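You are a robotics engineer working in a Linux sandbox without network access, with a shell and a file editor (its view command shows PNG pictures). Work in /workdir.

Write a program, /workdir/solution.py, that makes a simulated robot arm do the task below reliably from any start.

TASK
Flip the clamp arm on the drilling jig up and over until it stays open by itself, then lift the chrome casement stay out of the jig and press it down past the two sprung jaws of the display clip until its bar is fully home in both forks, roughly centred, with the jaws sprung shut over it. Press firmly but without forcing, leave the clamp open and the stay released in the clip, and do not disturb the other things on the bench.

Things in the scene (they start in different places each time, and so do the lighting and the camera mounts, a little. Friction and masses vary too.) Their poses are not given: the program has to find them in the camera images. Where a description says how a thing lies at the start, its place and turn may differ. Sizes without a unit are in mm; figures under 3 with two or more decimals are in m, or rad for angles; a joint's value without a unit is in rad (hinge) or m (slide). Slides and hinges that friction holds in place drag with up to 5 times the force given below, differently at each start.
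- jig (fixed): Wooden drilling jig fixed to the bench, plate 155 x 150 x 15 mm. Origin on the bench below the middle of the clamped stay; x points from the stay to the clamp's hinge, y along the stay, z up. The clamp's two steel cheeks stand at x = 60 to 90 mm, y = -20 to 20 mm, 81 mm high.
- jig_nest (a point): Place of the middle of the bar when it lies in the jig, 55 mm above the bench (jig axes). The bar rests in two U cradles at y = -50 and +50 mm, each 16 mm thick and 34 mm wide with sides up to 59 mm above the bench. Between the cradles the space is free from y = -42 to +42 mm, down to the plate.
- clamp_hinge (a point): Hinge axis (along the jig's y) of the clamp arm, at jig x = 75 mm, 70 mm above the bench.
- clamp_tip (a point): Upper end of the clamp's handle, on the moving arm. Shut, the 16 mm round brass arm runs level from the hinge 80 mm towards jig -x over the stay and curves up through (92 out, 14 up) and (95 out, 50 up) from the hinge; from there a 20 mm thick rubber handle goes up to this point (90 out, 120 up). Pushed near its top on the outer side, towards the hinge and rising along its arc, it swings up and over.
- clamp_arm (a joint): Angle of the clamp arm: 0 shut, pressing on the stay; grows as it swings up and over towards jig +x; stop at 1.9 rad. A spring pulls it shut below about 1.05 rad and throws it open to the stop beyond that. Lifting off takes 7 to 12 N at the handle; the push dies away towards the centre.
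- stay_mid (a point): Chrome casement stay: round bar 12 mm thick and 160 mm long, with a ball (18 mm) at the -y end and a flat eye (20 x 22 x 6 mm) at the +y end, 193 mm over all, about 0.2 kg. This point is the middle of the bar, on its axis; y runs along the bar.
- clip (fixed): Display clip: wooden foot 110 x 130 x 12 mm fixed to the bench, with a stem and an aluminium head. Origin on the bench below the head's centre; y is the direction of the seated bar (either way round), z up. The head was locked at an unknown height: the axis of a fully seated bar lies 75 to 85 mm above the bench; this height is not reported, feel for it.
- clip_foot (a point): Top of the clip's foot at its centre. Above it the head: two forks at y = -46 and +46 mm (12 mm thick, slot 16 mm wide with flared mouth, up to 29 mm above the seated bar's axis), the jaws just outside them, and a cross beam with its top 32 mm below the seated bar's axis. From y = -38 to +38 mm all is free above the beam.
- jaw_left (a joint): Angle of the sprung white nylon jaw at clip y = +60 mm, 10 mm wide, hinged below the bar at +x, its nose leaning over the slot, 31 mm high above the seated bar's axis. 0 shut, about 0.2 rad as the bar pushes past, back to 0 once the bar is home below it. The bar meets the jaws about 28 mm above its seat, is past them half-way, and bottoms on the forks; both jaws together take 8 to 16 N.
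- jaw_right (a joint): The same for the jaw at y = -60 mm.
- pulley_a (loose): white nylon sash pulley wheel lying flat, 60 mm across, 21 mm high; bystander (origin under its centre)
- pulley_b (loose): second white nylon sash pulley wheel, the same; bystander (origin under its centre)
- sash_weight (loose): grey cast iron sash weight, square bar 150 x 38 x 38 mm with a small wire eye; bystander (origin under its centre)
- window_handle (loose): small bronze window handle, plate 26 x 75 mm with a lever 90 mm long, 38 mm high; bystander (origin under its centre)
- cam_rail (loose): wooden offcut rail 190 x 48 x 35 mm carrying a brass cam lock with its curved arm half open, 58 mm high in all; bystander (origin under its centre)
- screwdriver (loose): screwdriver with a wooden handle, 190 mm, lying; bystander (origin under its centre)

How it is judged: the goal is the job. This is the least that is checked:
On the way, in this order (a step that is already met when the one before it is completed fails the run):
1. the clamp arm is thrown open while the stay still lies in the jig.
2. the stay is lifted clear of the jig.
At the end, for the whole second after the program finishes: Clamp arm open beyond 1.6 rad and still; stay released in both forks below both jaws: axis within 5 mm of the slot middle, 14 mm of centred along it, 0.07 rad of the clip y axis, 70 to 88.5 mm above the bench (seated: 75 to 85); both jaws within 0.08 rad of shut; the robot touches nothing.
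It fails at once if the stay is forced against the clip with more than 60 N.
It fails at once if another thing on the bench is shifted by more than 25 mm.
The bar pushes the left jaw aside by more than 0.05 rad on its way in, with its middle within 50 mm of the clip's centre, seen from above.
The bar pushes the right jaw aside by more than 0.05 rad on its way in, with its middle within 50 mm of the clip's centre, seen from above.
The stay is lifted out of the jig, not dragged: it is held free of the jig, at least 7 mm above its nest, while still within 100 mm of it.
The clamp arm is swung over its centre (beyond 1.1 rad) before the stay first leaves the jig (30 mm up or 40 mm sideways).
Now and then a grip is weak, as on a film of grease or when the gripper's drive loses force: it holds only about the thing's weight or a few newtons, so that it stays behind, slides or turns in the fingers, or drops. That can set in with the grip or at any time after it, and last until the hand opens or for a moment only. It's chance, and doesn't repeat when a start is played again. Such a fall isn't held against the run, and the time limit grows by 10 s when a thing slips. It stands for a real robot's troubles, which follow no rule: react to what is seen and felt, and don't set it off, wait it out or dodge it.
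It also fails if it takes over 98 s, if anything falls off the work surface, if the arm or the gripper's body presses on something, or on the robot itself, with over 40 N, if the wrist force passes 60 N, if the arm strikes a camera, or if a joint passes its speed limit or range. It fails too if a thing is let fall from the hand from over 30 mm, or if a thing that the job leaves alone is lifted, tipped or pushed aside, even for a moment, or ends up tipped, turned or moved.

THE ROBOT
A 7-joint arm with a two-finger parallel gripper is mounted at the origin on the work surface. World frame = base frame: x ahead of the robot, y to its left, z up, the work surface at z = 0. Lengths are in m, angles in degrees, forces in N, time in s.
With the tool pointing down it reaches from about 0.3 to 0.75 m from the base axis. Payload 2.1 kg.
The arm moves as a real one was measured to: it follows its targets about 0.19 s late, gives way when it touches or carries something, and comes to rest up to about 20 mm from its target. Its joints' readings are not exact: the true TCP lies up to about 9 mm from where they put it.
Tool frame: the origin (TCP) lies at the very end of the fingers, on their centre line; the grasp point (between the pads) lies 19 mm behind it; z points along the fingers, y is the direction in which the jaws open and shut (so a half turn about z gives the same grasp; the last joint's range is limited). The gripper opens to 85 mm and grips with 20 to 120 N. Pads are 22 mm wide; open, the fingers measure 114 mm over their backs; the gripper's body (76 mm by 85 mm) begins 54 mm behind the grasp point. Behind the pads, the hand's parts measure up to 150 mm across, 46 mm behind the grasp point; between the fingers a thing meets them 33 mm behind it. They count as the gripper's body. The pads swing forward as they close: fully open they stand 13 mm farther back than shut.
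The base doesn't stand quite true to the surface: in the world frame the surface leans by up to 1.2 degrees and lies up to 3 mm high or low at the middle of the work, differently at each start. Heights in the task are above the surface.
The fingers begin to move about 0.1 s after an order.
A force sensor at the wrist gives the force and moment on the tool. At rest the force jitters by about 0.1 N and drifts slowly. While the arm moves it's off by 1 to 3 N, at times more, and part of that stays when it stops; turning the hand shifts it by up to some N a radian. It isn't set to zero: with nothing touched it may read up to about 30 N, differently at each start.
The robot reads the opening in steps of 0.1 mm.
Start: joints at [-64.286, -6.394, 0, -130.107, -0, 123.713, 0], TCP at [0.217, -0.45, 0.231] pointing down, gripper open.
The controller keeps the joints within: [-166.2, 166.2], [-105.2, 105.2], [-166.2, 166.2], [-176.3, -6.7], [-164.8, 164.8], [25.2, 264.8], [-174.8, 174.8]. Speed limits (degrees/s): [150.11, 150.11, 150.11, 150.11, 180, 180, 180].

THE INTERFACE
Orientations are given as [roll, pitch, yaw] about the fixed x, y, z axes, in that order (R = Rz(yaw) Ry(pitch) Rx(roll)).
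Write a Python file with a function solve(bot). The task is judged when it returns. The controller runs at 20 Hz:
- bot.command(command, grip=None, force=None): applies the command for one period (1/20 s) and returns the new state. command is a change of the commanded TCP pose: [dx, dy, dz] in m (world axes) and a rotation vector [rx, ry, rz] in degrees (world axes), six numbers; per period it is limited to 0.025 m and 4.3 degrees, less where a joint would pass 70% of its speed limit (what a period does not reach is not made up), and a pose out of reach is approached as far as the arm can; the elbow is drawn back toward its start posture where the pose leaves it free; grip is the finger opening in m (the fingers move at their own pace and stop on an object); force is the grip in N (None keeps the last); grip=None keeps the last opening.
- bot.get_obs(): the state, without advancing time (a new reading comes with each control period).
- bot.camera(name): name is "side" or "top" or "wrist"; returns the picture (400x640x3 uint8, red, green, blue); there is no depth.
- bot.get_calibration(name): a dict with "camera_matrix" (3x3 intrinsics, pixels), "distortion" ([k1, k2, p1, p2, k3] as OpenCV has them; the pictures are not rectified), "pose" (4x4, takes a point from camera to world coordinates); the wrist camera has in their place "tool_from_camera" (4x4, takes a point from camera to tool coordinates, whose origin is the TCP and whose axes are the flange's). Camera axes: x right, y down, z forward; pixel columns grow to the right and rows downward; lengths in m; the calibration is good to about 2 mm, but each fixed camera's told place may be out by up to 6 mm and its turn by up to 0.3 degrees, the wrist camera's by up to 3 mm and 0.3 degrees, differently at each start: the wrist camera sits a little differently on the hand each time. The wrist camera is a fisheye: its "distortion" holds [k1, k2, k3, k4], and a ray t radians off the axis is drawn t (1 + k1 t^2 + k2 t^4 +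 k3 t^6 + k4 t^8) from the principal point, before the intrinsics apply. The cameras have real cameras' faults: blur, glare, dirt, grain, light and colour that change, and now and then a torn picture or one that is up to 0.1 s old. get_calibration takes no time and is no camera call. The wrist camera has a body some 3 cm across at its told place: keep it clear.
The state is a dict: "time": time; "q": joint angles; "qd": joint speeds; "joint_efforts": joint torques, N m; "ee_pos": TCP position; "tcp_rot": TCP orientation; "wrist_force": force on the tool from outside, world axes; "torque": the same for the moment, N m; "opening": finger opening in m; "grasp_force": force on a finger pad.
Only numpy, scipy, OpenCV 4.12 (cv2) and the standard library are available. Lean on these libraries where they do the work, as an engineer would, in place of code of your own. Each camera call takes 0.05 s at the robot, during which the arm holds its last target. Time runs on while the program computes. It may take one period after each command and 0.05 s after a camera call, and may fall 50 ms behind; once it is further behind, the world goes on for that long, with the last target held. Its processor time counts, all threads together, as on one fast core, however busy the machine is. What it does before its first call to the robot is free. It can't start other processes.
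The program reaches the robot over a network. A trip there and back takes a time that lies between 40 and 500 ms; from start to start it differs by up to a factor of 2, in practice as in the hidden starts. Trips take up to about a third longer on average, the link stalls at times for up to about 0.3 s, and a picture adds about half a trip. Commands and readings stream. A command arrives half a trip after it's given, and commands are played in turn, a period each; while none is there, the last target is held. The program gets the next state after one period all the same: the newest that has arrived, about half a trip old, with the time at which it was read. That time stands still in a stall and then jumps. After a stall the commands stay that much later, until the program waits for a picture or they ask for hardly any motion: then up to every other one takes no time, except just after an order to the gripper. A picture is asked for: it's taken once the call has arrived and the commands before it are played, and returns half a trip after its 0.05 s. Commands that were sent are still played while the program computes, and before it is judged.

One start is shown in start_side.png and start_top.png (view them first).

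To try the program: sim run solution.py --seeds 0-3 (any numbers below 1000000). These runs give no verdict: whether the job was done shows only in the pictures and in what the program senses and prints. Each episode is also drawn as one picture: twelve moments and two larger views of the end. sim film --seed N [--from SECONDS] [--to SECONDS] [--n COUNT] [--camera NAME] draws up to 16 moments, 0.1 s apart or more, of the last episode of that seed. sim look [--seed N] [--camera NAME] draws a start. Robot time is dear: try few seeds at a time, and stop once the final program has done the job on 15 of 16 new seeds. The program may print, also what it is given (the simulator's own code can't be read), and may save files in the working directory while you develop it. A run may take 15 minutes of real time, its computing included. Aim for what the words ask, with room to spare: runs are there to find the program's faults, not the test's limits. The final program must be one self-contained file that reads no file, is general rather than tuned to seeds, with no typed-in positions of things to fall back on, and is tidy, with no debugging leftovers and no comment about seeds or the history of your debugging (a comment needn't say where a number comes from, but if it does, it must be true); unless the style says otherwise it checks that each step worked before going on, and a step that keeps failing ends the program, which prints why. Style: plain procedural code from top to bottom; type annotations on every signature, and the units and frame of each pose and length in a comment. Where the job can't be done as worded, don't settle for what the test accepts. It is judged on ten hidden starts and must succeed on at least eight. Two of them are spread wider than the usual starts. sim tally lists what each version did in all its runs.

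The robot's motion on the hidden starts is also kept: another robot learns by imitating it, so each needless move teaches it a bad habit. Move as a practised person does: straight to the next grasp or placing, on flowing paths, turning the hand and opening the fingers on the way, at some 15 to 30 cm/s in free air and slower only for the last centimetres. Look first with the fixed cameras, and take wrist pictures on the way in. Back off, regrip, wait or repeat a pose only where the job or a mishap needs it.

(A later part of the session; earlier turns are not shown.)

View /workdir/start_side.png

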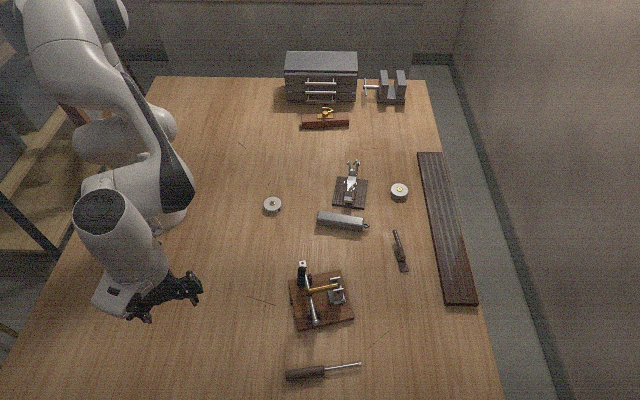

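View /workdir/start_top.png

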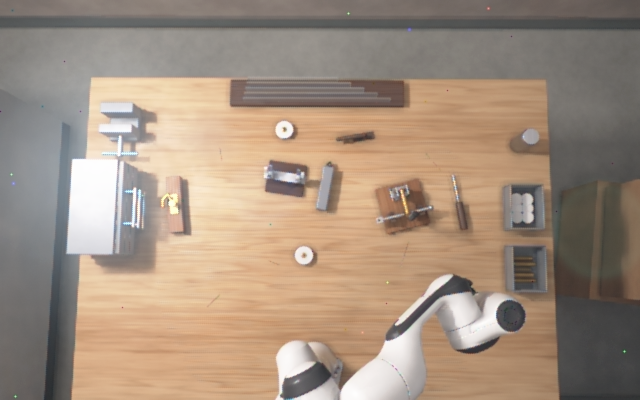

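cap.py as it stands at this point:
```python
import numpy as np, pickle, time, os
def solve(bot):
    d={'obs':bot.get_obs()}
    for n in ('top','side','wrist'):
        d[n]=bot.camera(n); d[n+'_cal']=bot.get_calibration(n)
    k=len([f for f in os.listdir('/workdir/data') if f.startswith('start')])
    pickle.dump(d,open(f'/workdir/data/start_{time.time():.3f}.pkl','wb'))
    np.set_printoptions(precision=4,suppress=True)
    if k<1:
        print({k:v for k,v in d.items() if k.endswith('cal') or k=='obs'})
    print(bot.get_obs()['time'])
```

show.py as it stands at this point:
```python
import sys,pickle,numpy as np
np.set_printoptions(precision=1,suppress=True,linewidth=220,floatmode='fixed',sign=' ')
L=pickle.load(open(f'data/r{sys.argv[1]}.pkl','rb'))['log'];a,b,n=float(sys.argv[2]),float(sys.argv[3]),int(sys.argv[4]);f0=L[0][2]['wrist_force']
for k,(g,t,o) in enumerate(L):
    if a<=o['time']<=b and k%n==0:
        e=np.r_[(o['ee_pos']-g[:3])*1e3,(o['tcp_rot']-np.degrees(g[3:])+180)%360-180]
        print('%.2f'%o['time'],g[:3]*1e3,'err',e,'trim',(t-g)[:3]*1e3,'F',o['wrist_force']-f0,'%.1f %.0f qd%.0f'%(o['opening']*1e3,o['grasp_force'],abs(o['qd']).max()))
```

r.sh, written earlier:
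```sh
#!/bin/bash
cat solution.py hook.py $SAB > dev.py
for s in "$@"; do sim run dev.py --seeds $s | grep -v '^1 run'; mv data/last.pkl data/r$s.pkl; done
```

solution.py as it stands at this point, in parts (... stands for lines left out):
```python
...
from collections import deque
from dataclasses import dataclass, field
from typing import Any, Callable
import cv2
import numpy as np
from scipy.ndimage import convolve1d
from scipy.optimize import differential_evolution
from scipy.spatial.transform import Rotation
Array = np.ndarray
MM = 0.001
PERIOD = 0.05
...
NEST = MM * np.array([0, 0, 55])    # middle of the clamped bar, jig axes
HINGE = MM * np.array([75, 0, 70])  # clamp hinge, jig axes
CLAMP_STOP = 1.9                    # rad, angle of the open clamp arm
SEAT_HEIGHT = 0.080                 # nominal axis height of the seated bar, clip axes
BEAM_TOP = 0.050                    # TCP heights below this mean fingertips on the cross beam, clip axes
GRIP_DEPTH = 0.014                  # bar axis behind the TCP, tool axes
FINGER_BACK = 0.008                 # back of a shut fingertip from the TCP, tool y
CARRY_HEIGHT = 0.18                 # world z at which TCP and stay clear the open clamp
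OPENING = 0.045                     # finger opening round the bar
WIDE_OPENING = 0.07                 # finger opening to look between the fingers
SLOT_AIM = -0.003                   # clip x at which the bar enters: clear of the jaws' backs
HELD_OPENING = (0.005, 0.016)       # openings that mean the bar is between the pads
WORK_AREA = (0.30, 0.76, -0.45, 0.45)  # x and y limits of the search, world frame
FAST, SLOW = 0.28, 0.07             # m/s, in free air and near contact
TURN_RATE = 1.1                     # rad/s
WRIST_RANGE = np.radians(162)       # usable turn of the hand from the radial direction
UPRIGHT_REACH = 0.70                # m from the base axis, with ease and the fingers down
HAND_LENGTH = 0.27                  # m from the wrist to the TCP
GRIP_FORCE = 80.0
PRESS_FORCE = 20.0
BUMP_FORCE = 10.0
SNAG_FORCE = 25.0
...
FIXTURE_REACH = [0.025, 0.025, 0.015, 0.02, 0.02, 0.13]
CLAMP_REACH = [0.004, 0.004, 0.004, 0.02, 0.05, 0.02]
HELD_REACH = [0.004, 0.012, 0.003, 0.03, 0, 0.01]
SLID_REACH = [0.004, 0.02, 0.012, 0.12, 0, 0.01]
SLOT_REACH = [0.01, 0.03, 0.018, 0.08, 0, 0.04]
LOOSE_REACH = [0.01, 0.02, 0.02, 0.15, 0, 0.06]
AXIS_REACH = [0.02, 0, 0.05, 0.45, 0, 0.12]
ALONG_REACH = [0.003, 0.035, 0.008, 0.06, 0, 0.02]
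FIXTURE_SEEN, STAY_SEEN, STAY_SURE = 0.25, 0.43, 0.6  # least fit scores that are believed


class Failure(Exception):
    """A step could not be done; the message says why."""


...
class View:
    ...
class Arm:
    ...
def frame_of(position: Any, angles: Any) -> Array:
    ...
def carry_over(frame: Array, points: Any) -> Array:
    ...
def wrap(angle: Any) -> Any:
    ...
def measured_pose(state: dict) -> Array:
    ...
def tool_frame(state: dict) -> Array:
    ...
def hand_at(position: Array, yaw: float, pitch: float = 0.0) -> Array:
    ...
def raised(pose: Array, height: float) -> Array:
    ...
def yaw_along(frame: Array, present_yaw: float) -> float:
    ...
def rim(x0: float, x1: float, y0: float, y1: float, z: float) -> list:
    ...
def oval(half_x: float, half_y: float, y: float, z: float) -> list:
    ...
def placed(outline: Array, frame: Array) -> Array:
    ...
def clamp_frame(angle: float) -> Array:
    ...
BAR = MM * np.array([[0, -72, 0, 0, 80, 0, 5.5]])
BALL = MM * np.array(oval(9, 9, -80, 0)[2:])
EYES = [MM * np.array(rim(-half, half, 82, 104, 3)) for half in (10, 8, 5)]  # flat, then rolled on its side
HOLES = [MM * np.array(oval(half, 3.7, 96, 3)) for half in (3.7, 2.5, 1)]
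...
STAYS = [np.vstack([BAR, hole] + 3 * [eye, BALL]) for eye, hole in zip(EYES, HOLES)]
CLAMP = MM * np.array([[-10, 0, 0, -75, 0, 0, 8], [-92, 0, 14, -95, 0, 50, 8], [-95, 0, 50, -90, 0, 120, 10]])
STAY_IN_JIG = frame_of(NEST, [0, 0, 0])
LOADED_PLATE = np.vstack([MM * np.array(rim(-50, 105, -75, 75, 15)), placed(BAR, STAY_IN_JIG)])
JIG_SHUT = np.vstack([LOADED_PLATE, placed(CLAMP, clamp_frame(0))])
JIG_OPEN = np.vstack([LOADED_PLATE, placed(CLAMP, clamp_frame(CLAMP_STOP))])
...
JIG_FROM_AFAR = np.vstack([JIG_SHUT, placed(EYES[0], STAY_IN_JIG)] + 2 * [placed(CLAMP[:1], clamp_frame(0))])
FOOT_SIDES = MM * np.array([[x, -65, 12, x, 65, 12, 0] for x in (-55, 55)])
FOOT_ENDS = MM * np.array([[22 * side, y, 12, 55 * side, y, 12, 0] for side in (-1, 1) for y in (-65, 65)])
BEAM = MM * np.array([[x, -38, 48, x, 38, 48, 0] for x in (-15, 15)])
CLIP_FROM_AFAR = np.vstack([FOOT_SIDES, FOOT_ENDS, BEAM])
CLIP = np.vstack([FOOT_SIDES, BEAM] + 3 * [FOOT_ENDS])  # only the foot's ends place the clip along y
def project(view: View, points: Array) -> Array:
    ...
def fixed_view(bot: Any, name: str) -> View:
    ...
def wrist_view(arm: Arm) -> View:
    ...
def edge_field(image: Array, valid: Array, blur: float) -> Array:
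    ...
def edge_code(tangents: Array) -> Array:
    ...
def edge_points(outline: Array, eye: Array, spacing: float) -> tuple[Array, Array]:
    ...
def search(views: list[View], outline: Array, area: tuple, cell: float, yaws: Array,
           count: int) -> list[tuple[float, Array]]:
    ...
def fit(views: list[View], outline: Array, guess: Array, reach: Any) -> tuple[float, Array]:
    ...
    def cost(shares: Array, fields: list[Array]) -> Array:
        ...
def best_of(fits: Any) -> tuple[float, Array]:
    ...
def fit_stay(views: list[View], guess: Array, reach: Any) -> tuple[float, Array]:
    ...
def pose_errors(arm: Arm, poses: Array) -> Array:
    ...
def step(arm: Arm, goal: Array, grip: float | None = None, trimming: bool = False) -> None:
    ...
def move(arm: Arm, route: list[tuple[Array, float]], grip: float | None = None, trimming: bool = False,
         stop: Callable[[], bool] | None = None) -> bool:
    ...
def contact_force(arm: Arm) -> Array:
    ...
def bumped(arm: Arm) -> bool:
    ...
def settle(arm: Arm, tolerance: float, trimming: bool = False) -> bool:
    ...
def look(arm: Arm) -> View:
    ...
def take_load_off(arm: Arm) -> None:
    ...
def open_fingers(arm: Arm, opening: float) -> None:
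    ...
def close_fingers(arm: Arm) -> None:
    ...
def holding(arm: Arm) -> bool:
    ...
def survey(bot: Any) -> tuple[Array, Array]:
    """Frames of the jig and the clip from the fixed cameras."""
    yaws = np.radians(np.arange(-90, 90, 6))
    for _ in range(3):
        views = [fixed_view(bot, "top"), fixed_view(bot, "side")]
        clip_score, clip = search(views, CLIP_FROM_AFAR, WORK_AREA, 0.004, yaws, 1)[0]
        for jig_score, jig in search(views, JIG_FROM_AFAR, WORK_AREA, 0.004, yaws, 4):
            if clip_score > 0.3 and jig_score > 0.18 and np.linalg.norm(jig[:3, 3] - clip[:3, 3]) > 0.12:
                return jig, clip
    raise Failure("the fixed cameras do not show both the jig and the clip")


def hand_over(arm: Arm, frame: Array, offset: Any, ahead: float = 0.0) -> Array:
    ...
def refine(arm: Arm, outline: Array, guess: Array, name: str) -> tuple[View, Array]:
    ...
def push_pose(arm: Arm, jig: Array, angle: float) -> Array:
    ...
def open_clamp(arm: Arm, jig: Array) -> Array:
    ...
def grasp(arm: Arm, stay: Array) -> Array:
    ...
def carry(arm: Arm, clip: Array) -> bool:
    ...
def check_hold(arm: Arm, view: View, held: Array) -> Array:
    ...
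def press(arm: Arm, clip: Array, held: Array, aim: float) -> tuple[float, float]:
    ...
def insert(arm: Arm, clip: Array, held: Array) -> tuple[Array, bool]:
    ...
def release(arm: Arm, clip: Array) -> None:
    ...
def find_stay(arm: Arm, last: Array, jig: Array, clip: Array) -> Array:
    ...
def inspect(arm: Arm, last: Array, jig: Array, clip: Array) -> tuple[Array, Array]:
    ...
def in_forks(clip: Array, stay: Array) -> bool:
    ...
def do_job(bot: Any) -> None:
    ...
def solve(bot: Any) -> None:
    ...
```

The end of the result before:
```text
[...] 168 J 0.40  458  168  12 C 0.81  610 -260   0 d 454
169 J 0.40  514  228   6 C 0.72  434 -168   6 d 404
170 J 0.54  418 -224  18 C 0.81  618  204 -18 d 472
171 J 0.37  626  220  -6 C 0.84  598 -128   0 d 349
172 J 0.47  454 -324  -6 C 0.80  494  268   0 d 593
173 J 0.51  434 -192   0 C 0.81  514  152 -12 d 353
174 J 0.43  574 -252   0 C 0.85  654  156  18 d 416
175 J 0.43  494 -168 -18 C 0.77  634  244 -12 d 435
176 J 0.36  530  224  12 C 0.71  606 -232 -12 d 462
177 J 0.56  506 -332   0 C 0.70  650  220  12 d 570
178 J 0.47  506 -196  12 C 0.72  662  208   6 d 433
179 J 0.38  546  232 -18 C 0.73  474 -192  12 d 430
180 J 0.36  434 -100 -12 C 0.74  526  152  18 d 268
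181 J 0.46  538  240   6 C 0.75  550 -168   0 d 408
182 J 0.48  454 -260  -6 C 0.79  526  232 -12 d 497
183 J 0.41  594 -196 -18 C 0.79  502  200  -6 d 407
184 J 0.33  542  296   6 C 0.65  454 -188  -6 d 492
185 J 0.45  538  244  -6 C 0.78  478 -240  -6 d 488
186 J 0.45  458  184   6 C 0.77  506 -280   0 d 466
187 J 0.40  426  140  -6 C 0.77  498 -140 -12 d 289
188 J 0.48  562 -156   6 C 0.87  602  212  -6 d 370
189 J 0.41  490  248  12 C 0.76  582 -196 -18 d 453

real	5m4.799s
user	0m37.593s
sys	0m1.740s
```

```bash
cd /workdir; for s in 113 116 131 160 162; do sim run cap.py --seeds $s >/dev/null; mv data/start_* data/s$s.pkl; done
cat > t8.py <<'E'
import pickle,numpy as np,cv2,solution as S
yaws=np.radians(np.arange(-90,90,6));ims=[]
f=lambda x:'%.2f (%4.0f %4.0f %3.0f)'%(x[0],x[1][0,3]*1e3,x[1][1,3]*1e3,np.degrees(np.arctan2(x[1][1,0],x[1][0,0])))
for i in (113,116,131,160,162):
    d=pickle.load(open(f'data/s{i}.pkl','rb'))
    class B:
        camera=staticmethod(lambda n:d[n]);get_calibration=staticmethod(lambda n:d[n+'_cal'])
    V=[S.fixed_view(B,n) for n in('top','side')]
    print(i,'C',*map(f,S.search(V,S.CLIP_FROM_AFAR,S.WORK_AREA,.004,yaws,2)),'J',*map(f,S.search(V,S.JIG_FROM_AFAR,S.WORK_AREA,.004,yaws,4)))
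    ims.append(np.hstack([d['top'],d['side']])[...,::-1])
cv2.imwrite('m.png',np.vstack(ims[:3]))
E
python3 t8.py
```

View /workdir/m.png

```text
113 C 0.70 ( 556 -242 -12) 0.51 ( 548 -270 -12) J 0.37 ( 480  254   6) 0.27 ( 508  398   0) 0.24 ( 508  330   0) 0.24 ( 452  250   6)
116 C 0.61 ( 620 -234   0) 0.36 ( 548 -234   0) J 0.38 ( 564  262  18) 0.24 ( 444  398   0) 0.23 ( 632 -198 -90) 0.22 ( 552  426 -90)
131 C 0.71 ( 508 -282   6) 0.49 ( 508 -314   0) J 0.39 ( 492  146 -12) 0.24 ( 448 -246 -90) 0.22 ( 520  138  -6) 0.21 ( 500 -406 -90)
160 C 0.44 ( 468  118 -18) 0.34 ( 424  142 -18) J 0.31 ( 504 -210   6) 0.18 ( 604 -174 -84) 0.17 ( 484 -122 -84) 0.17 ( 520  -74   6)
162 C 0.65 ( 500  154 -12) 0.42 ( 508  182 -12) J 0.33 ( 492 -250  12) 0.21 ( 552  -50  -6) 0.20 ( 576 -366 -84) 0.19 ( 512 -230  -6)
```

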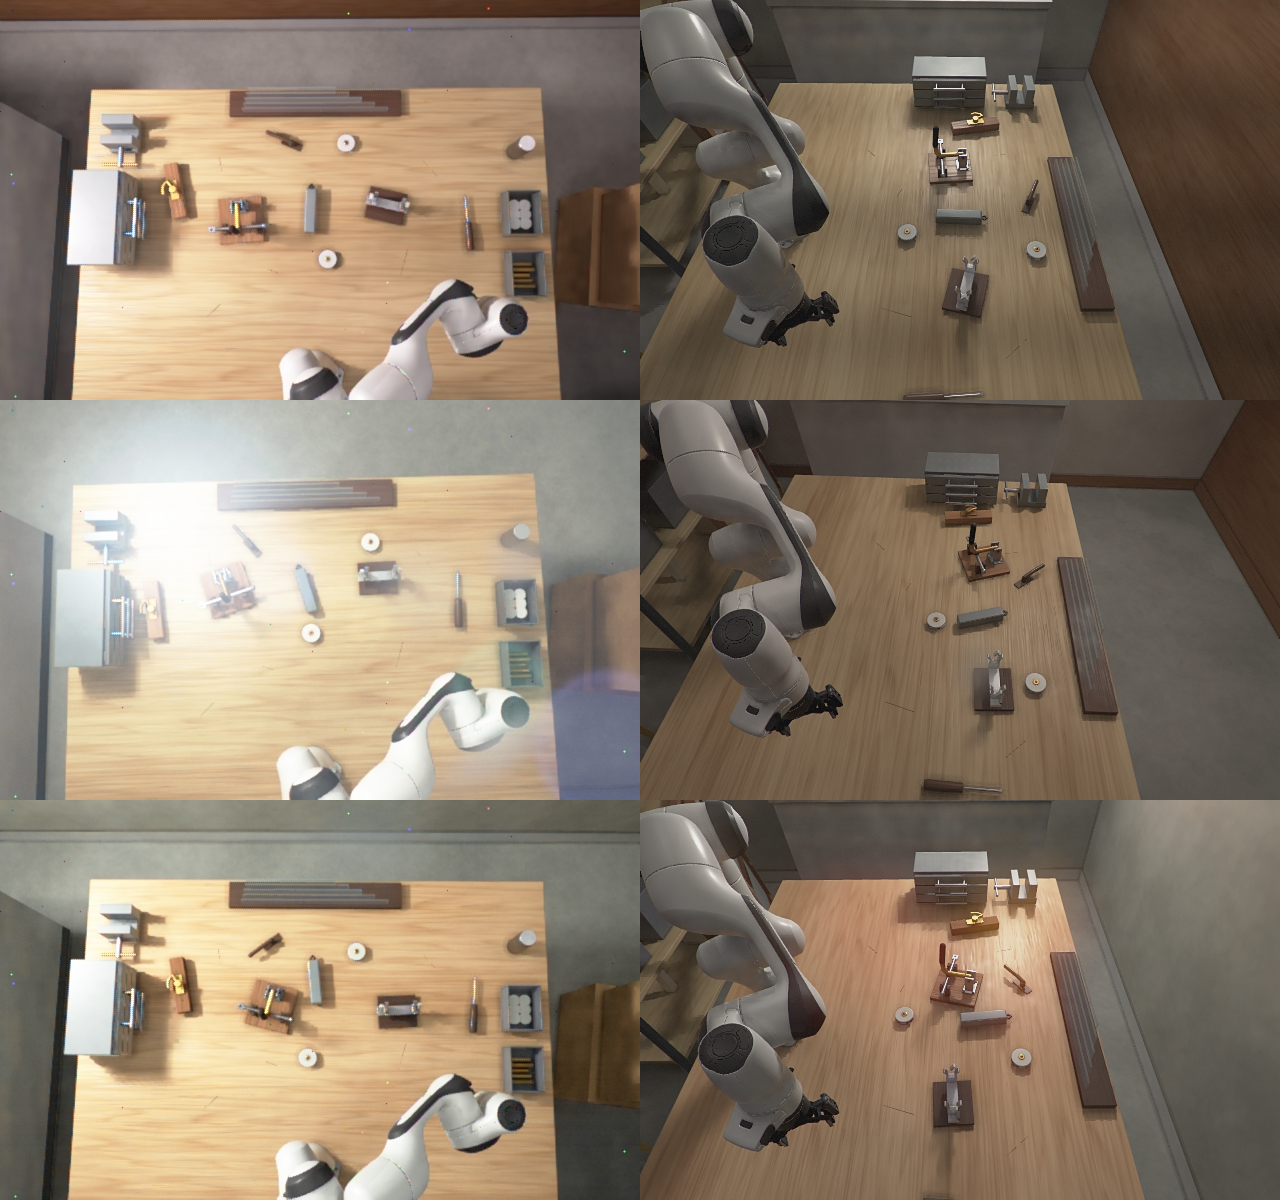

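```bash
cd /workdir; sed -i 's/yaws = np.radians(np.arange(-90, 90, 6))/yaws = np.radians(np.arange(-60, 61, 6))  # the hinge and the jaws lie on the side away from the robot/; s/STAY_SURE = 0.25, /STAY_SURE = 0.28, /' solution.py
./r.sh 171 128 | grep -v CLAMP; python3 show.py 171 5 12 3 | cut -c1-170; SAB=sab_drop.py ./r.sh 10 | grep -v CLAMP;  SAB=sab_press.py ./r.sh 12 | grep -v CLAMP
```

```text
seed 171: ran (23.63 s, 1.26 s of it while the program computed)
  peaks (forces smoothed over 0.04 s; joint_speed as a share of its limit): {'wrist_N': 22.04, 'joint_speed': 0.31}
  printed:
    t=6.0 fit ['JIG_SHUT'] 0.43 [602.8 210.    4.3  -1.5  -0.2  -9.2] moved [ 3.2 -3.7  4.3 -1.5 -0.2 -3.2]
    t=10.7 fit ['JIG_OPEN'] 0.52 [605.6 208.8  -3.   -1.8  -1.1  -8.7] moved [ 2.9 -0.5 -7.3 -0.3 -0.9  0.5]
    t=16.3 fit ['CLIP'] 0.73 [ 571.3 -134.8   -5.8   -0.    -0.    -1.6] moved [-0.7 -8.8 -5.8 -0.  -0.  -1.6]
    t=16.4 fit ['STAY0'] 0.69 [ 571.6 -127.2  158.3   -2.5    1.     0.2] moved [-0.9 -1.8 -1.4 -1.1  0.  -0.1]
    The press ended with the fingertips at 76 mm and the bar at 86 mm.
    t=22.0 fit ['CLIP'] 0.72 [ 569.5 -137.6    0.8   -0.4    0.1   -1.9] moved [-1.7 -2.9  6.6 -0.4  0.2 -0.3]
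    t=22.1 fit ['STAY0'] 0.59 [ 571.1 -136.9   82.2   -3.2    0.1   -2. ] moved [ 1.3  0.2 -6.5 -2.7  0.  -0.1]
    t=22.1 fit ['STAY1'] 0.48 [ 570.9 -138.6   83.    -0.3    0.1   -1.6] moved [ 1.2 -1.5 -5.8  0.1 -0.   0.3]
    t=22.2 fit ['STAY2'] 0.43 [ 574.  -139.    83.9    0.4    0.1   -2.6] moved [ 4.3 -1.8 -4.9  0.8  0.  -0.7]
    The bar is seen at 1, 0, 81 mm in the clip's axes.
    Done: the clamp is open and the stay is home.
seed 171 drawn, picture: /workdir/pics/film_48_171.png
seed 128: ran (21.85 s, 1.13 s of it while the program computed)
  peaks (forces smoothed over 0.04 s; joint_speed as a share of its limit): {'wrist_N': 30.1, 'joint_speed': 0.36}
  printed:
    t=3.8 fit ['JIG_SHUT'] 0.51 [ 542.8 -153.1   -2.1   -0.7   -0.2   -3.4] moved [ 3.6 -6.8 -2.1 -0.7 -0.2  2.6]
    t=8.5 fit ['JIG_OPEN'] 0.68 [ 542.8 -155.2   -7.2   -0.7   -0.2   -4. ] moved [ 0.1 -2.1 -5.2  0.  -0.  -0.6]
    t=14.3 fit ['CLIP'] 0.72 [670.6 100.4  -5.6   0.1   0.3  14.3] moved [ 9.2 -7.7 -5.6  0.1  0.3  2.3]
    t=14.4 fit ['STAY0'] 0.77 [661.6 111.8 157.1  -0.3  -1.5  12.8] moved [ 2.   6.4  0.5 -0.1  0.  -0.2]
    The press ended with the fingertips at 68 mm and the bar at 82 mm.
    t=20.2 fit ['CLIP'] 0.81 [670.   98.2   5.2  -0.4   0.4  13.9] moved [-1.2 -1.9 10.8 -0.5  0.1 -0.4]
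    t=20.2 fit ['STAY0'] 0.59 [673.2  95.2  82.9  -3.9   0.3  13.4] moved [  1.9  -4.3 -10.3  -3.5   0.   -0.4]
    t=20.3 fit ['STAY1'] 0.51 [673.2  94.5  83.8  -2.3   0.4  13.7] moved [ 1.7 -5.  -9.4 -1.9  0.  -0.1]
    t=20.4 fit ['STAY2'] 0.42 [672.9 115.9  86.7  -0.6   0.4  15.8] moved [ 6.5 15.9 -6.4 -0.2  0.   1.9]
    The bar is seen at 2, -4, 78 mm in the clip's axes.
    Done: the clamp is open and the stay is home.
seed 128 drawn, picture: /workdir/pics/film_49_128.png
5.04 [ 536.1  180.5  225.0] err [ 1.6 -1.3 -5.6  0.4 -0.0  0.7] trim [ 0.0  0.0  0.0] F [ 0.3  0.0 -0.1] 0.0 0 qd10
5.19 [ 536.1  180.5  225.0] err [ 1.9 -1.8 -5.8  0.4 -0.2  0.7] trim [ 0.0  0.0  0.0] F [-0.1  0.3 -0.2] 0.0 0 qd9
5.34 [ 536.1  180.5  225.0] err [ 2.2 -2.1 -6.0  0.5 -0.3  0.7] trim [ 0.0  0.0  0.0] F [ 0.4  0.1 -0.1] 0.0 0 qd9
5.48 [ 536.1  180.5  225.0] err [ 2.5 -2.4 -6.2  0.5 -0.4  0.7] trim [ 0.0  0.0  0.0] F [ 0.1  0.2 -0.1] 0.0 0 qd8
6.17 [ 536.4  181.6  223.6] err [ 3.0 -4.1 -5.1  0.6 -0.7  0.7] trim [-0.6  0.6  1.1] F [ 0.2 -0.1 -0.1] 0.0 0 qd0
6.28 [ 537.7  188.7  214.9] err [  1.7 -11.3   3.6   0.6  -0.7   1.3] trim [-1.1  1.6  1.7] F [ 0.2 -0.1  0.0] 0.0 0 qd0
6.48 [ 540.6  202.9  197.4] err [ -1.2 -25.1  21.1   0.6  -0.6   2.2] trim [-1.6  2.7  2.3] F [ 0.3 -0.0  0.1] 0.0 0 qd6
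6.61 [ 545.2  216.2  180.7] err [ -6.6 -36.4  37.5   0.5  -0.6   3.2] trim [-2.0  3.5  2.9] F [ 0.2 -0.1  0.1] 0.0 0 qd8
6.78 [ 553.0  221.4  173.1] err [-18.6 -32.8  38.6  -0.1  -0.7   2.8] trim [-2.2  4.1  3.4] F [ 0.6 -0.4  0.6] 0.0 0 qd16
6.93 [ 563.4  220.7  173.2] err [-31.6 -15.6  23.4  -0.8  -0.5   1.7] trim [-1.2  3.9  3.8] F [-0.4 -0.2  0.4] 0.0 0 qd16
7.06 [ 576.2  218.7  179.5] err [-42.6  -2.0   4.5  -1.2  -0.2   1.0] trim [ 0.5  3.4  4.0] F [-0.5  0.8  0.1] 0.0 0 qd17
7.22 [ 592.0  216.5  190.3] err [-50.2   5.9 -15.6  -1.6   0.1   0.4] trim [ 2.1  2.7  4.3] F [-0.2  0.6 -0.8] 0.0 0 qd14
7.38 [ 609.9  213.9  200.6] err [-52.0   7.2 -24.9  -1.1   0.6  -0.3] trim [ 2.6  2.2  4.5] F [ 0.6 -0.2 -0.2] 0.0 0 qd17
7.49 [ 629.1  210.9  208.2] err [-61.5   8.8 -28.2  -0.9   0.7  -0.7] trim [ 2.5  2.3  3.8] F [-5.4  0.5 -1.2] -0.0 2 qd17
7.63 [ 649.2  207.8  212.8] err [-74.7  11.0 -26.8  -1.4   0.3  -1.0] trim [ 3.2  2.2  3.0] F [-5.5  0.7 -1.6] -0.0 2 qd22
7.83 [ 669.7  204.5  214.3] err [-73.9  11.1 -14.7  -2.2   0.4  -1.5] trim [ 3.5  2.2  2.3] F [-4.5  0.9 -1.7] -0.0 2 qd31
7.95 [ 690.2  201.2  212.7] err [-77.6  11.7  -5.5  -4.9   0.5  -1.5] trim [ 3.5  2.2  2.3] F [-3.9  0.8 -1.9] -0.0 2 qd34
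8.11 [ 710.2  197.9  208.1] err [-74.0  11.1   5.5  -8.0   0.5  -1.4] trim [ 3.5  2.2  2.3] F [-3.8  0.0  0.7] -0.0 2 qd33
8.27 [ 726.5  195.1  202.3] err [-65.5   9.7  14.3  -9.5   0.6  -1.4] trim [ 3.5  2.2  2.3] F [-2.7  1.2  2.3] -0.0 2 qd25
8.43 [ 734.3  193.7  198.9] err [-52.1   7.6  17.5  -8.8   0.3  -1.3] trim [ 3.9  2.4  1.8] F [-1.4  0.5  3.1] -0.0 2 qd10
8.58 [ 735.5  193.5  198.3] err [-35.8   5.0  15.8  -6.2   0.3  -0.9] trim [ 3.8  2.6  1.3] F [-1.2  0.4  1.7] -0.0 1 qd28
8.72 [ 732.7  193.8  198.8] err [-16.4   2.1  10.8  -2.9   0.4  -0.5] trim [ 3.8  2.6  1.3] F [ 0.5 -0.2  1.9] -0.0 1 qd26
8.88 [ 715.4  195.3  201.6] err [14.5 -1.5  2.7  1.1  0.4 -0.2] trim [ 3.8  2.6  1.3] F [ 1.5  0.2  2.3] 0.0 1 qd10
9.03 [ 680.2  198.3  207.2] err [52.0 -5.5 -8.0  4.7  0.1 -0.2] trim [ 3.8  2.6  1.3] F [ 0.2  0.2 -0.1] 4.8 0 qd3
9.18 [ 641.1  201.8  213.6] err [ 90.4  -8.2 -16.9   8.5  -0.1  -0.1] trim [ 3.8  2.6  1.3] F [ 0.1 -0.2 -0.5] 25.8 0 qd2
9.31 [ 614.7  204.1  217.8] err [115.7  -8.1 -21.2  11.0  -0.1   0.0] trim [ 3.8  2.6  1.3] F [ 0.6  0.2  0.1] 44.4 0 qd4
9.31 [ 606.6  204.8  219.2] err [123.9  -8.8 -22.5  11.8  -0.1   0.0] trim [ 3.8  2.6  1.3] F [ 0.6  0.2  0.1] 44.4 0 qd4
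9.62 [ 606.1  204.8  219.2] err [ 71.5   0.3 -16.7   5.7  -0.4  -0.5] trim [ 3.8  2.6  1.3] F [ 0.3 -0.5 -1.6] 45.0 0 qd28
9.77 [ 606.1  204.8  219.2] err [46.5  2.6 -6.7  3.8 -0.5 -0.4] trim [ 3.8  2.6  1.3] F [-0.6  0.0  0.8] 45.0 0 qd20
9.92 [ 606.1  204.8  219.2] err [26.9  2.4 -1.9  2.2 -0.5 -0.6] trim [ 3.8  2.6  1.3] F [-0.5  0.1  0.3] 45.0 0 qd14
10.07 [ 606.1  204.8  219.2] err [17.5  1.8 -1.3  1.5 -0.6 -0.6] trim [ 3.8  2.6  1.3] F [-0.2 -0.7  0.0] 45.0 0 qd6
11.03 [ 606.1  205.0  216.4] err [13.7  2.0 -0.8  1.1 -0.6 -0.6] trim [ 4.1  2.0  1.6] F [ 0.4 -0.0 -0.2] 45.0 0 qd0
11.18 [ 605.8  206.3  198.8] err [14.0  0.7 16.7  1.1 -0.6 -0.7] trim [ 4.4  1.3  1.8] F [ 0.4 -0.1 -0.2] 45.0 0 qd0
11.34 [ 605.2  208.6  164.2] err [14.3 -1.8 51.0  1.0 -0.6 -0.8] trim [ 4.6  0.7  2.0] F [ 0.3 -0.0 -0.2] 45.0 0 qd1
11.50 [ 604.8  210.2  127.8] err [11.0 -5.1 82.1  0.5 -0.8 -0.8] trim [ 4.7  0.2  2.5] F [ 0.2  0.2  0.8] 45.0 0 qd9
11.63 [ 604.7  210.6   96.5] err [ 7.9 -5.6 98.3  0.5 -0.8 -0.6] trim [ 3.2  0.4  2.7] F [ 0.0  0.1  1.2] 45.0 0 qd25
11.80 [ 604.7  210.6   71.0] err [ 5.3 -3.9 86.0  0.5 -0.5 -0.3] trim [ 3.2  0.4  2.7] F [ 0.4 -0.3 -0.6] 45.0 0 qd32
11.94 [ 604.7  210.6   54.3] err [ 3.1 -2.9 65.7  0.3 -0.4 -0.1] trim [ 3.2  0.4  2.7] F [ 0.0  0.3 -1.1] 45.0 0 qd27
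seed 10: ran (34.2 s, 2.81 s of it while the program computed)
  peaks (forces smoothed over 0.04 s; joint_speed as a share of its limit): {'wrist_N': 22.64, 'joint_speed': 0.34}
  printed:
    t=5.9 fit ['JIG_SHUT'] 0.54 [569.1 161.7  -1.4  -0.3   0.2 -13.6] moved [  3.6 -11.8  -1.4  -0.3   0.2  -1.6]
    t=10.4 fit ['JIG_OPEN'] 0.63 [569.9 159.   -4.2  -0.2  -0.2 -13.6] moved [ 1.4 -2.4 -2.8  0.1 -0.4  0. ]
    The stay did not come along; looking for it.
    t=17.8 fit ['STAY0'] 0.6 [533.9 -56.9   3.3   0.7   0.   -3.7] moved [ 1.   0.7 -2.6  0.7  0.  -1.2]
    t=17.9 fit ['STAY0'] 0.35 [ 532.3 -107.4   15.     0.1    0.     8.4] moved [-3.3  1.8  9.1  0.1  0.  -1.1]
    t=17.9 fit ['STAY0'] 0.45 [524.8 -39.1  48.2  -2.4   0.   -4.6] moved [-2.1  0.3  0.3 -2.4  0.   1.8]
    t=18.1 fit ['STAY0'] 0.43 [522.3 -80.5  46.4   2.7   0.   -3.6] moved [-1.5 -1.9 -1.5  2.7  0.  -1.1]
    t=18.3 fit ['STAY0'] 0.41 [ 511.7 -104.7  126.3    1.2    0.    11.3] moved [-5.9  2.  28.4  1.2  0.   1.8]
    t=18.4 fit ['STAY0'] 0.38 [499.6 -80.9 102.4   3.2   0.    1.2] moved [-0.3 -2.2  4.5  3.2  0.  -0.3]
    t=20.2 fit ['BAR'] 0.8 [529.  -56.9  25.1  15.9  -0.   -0.9] moved [-4.9  0.  21.8 15.2  0.   2.8]
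    t=20.4 fit ['STAY0'] 0.58 [528.8 -58.6  25.4  13.7  -0.   -0.9] moved [-0.2 -1.5  0.7 -2.2  0.   0. ]
    t=20.6 fit ['STAY1'] 0.58 [528.7 -58.8  25.8  14.2  -0.1  -0.7] moved [-0.3 -1.6  1.3 -1.7  0.   0.2]
    t=20.7 fit ['STAY2'] 0.53 [530.  -71.8  14.8  20.8  -0.1  -0.8] moved [  1.3 -17.1  -5.8   4.9   0.    0.1]
    t=25.7 fit ['CLIP'] 0.69 [ 503.9 -217.2   -6.     0.     0.2   14. ] moved [ -3.3 -14.8  -6.    0.    0.2   2. ]
    t=25.8 fit ['STAY0'] 0.54 [ 498.  -193.7  156.2   11.4    0.6   11. ] moved [-0.6  5.8 -4.6 -2.3  0.  -0.2]
    t=25.9 fit ['STAY1'] 0.66 [ 497.3 -194.9  157.1   12.     0.5   11.5] moved [-1.5  5.  -3.6 -1.7  0.   0.3]
    t=26.0 fit ['STAY2'] 0.49 [ 497.4 -193.9  157.3   11.8    0.6   10.8] moved [-1.3  6.  -3.6 -1.9  0.  -0.4]
    The press ended with the fingertips at 72 mm and the bar at 80 mm.
    t=32.5 fit ['CLIP'] 0.88 [ 501.9 -219.7   -6.5    0.     0.8   14.3] moved [-2.5 -2.  -0.5  0.   0.6  0.2]
    t=32.6 fit ['STAY0'] 0.41 [ 507.9 -221.7   84.2   -1.1    0.8   13.7] moved [ 4.1 -3.3  2.8 -1.1  0.  -0.6]
    t=32.7 fit ['STAY1'] 0.52 [ 506.2 -224.2   80.9   -1.7    0.8   14.2] moved [ 1.8 -5.3 -0.6 -1.7  0.  -0.1]
    t=32.7 fit ['STAY2'] 0.51 [ 508.5 -225.    82.1    0.7    0.8   13.6] moved [ 3.9 -6.7  0.7  0.7  0.  -0.7]
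    The bar is seen at 2, -5, 87 mm in the clip's axes.
    Done: the clamp is open and the stay is home.
seed 10 drawn, picture: /workdir/pics/film_50_10.png
seed 12: ran (31.77 s, 2.16 s of it while the program computed)
  peaks (forces smoothed over 0.04 s; joint_speed as a share of its limit): {'wrist_N': 29.12, 'joint_speed': 0.32}
  printed:
    t=4.1 fit ['JIG_SHUT'] 0.49 [ 590.6 -142.8   -0.2   -0.8   -0.6  -13.1] moved [  9.9 -15.1  -0.2  -0.8  -0.6  -1.1]
    t=8.8 fit ['JIG_OPEN'] 0.61 [ 589.8 -143.9   -0.6   -1.2   -1.1  -12.7] moved [-0.5 -1.3 -0.4 -0.4 -0.6  0.4]
    t=14.9 fit ['CLIP'] 0.75 [540.8 292.5  10.1   0.2   0.3 -13.4] moved [ 8.9  0.4 10.1  0.2  0.3 -1.4]
    t=15.0 fit ['STAY0'] 0.73 [530.1 288.7 156.7  -0.9  -0.  -11. ] moved [ 0.2 -1.  -0.9  0.1  0.   0.1]
    press height (np.float64(0.03373480731789693), np.float64(0.04454583637706926))
    The press ended with the fingertips at 34 mm and the bar at 45 mm.
    t=21.0 fit ['CLIP'] 0.78 [539.7 290.    9.8   0.1   0.8 -15.2] moved [-0.5 -2.7 -0.3 -0.1  0.5 -1.8]
    t=21.1 fit ['STAY0'] 0.42 [533.6 294.6  99.9  -2.5   0.8 -13.8] moved [-8.3  3.   2.  -2.6  0.   1.5]
    t=21.2 fit ['STAY1'] 0.47 [533.4 294.  100.6  -1.4   0.8 -13.6] moved [-8.4  2.3  2.7 -1.5  0.   1.6]
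    t=21.3 fit ['STAY2'] 0.54 [536.2 294.1  99.6  -2.9   0.8 -14.9] moved [-5.6  3.2  1.7 -3.   0.   0.3]
    The bar is seen at -6, 3, 90 mm in the clip's axes.
    t=24.1 fit ['CLIP'] 0.68 [538.5 292.7   8.2  -0.1   1.1 -15.2] moved [-1.8  2.3 -1.6 -0.1  0.3  0.1]
    t=24.2 fit ['STAY0'] 0.3 [536.1 296.3  99.8  -2.7   0.8 -14.3] moved [-0.3  2.1  0.3  0.2  0.   0.1]
    t=24.2 fit ['STAY1'] 0.37 [536.2 296.3  99.7  -2.5   0.8 -14.7] moved [-0.2  2.1  0.2  0.3  0.  -0.3]
    t=24.3 fit ['STAY2'] 0.57 [536.1 296.3  99.7  -2.8   0.8 -14.2] moved [-0.3  2.1  0.2  0.1  0.   0.2]
    t=24.4 fit ['STAY0'] 0.29 [543.2 309.4  85.5 -30.9   0.7 -14.6] moved [ 3.6 21.5 -3.3  0.6  0.  -0.3]
    t=24.4 fit ['STAY0'] 0.3 [541.4 312.   90.2 -21.3   0.8 -14.3] moved [ 1.1 20.6 -3.4 -4.1  0.   0.1]
    t=24.5 fit ['STAY0'] 0.29 [536.6 296.9  88.    1.7   0.8 -14.6] moved [  0.2   3.4 -11.5   4.6   0.   -0.2]
    t=24.6 fit ['STAY0'] 0.3 [536.3 296.5  83.8   9.2   0.9 -14.6] moved [  0.1  -0.9 -16.   -2.2   0.   -0.2]
    t=24.6 fit ['STAY0'] 0.29 [541.8 307.4  95.6  26.3   1.  -14.7] moved [ 2.5 11.1 -9.7  0.5  0.  -0.3]
    press height (np.float64(0.05738933828688384), np.float64(0.07024473173881546))
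    The press ended with the fingertips at 57 mm and the bar at 70 mm.
    t=30.1 fit ['CLIP'] 0.79 [540.  290.    9.2  -0.2   0.9 -15.1] moved [ 2.1 -2.3  1.  -0.1 -0.2  0. ]
    t=30.2 fit ['STAY0'] 0.35 [542.3 294.1  83.    0.9   0.9 -15.9] moved [  0.    4.3 -14.1   1.1   0.   -0.7]
    t=30.3 fit ['STAY1'] 0.37 [542.9 296.   81.7  -1.8   0.9 -16.2] moved [  0.2   6.3 -15.4  -1.7   0.   -1. ]
    t=30.3 fit ['STAY2'] 0.5 [542.7 295.1  81.1  -1.4   0.9 -16.1] moved [  0.2   5.4 -16.   -1.2   0.   -1. ]
    The bar is seen at 0, 5, 72 mm in the clip's axes.
    Done: the clamp is open and the stay is home.
seed 12 drawn, picture: /workdir/pics/film_51_12.png
```

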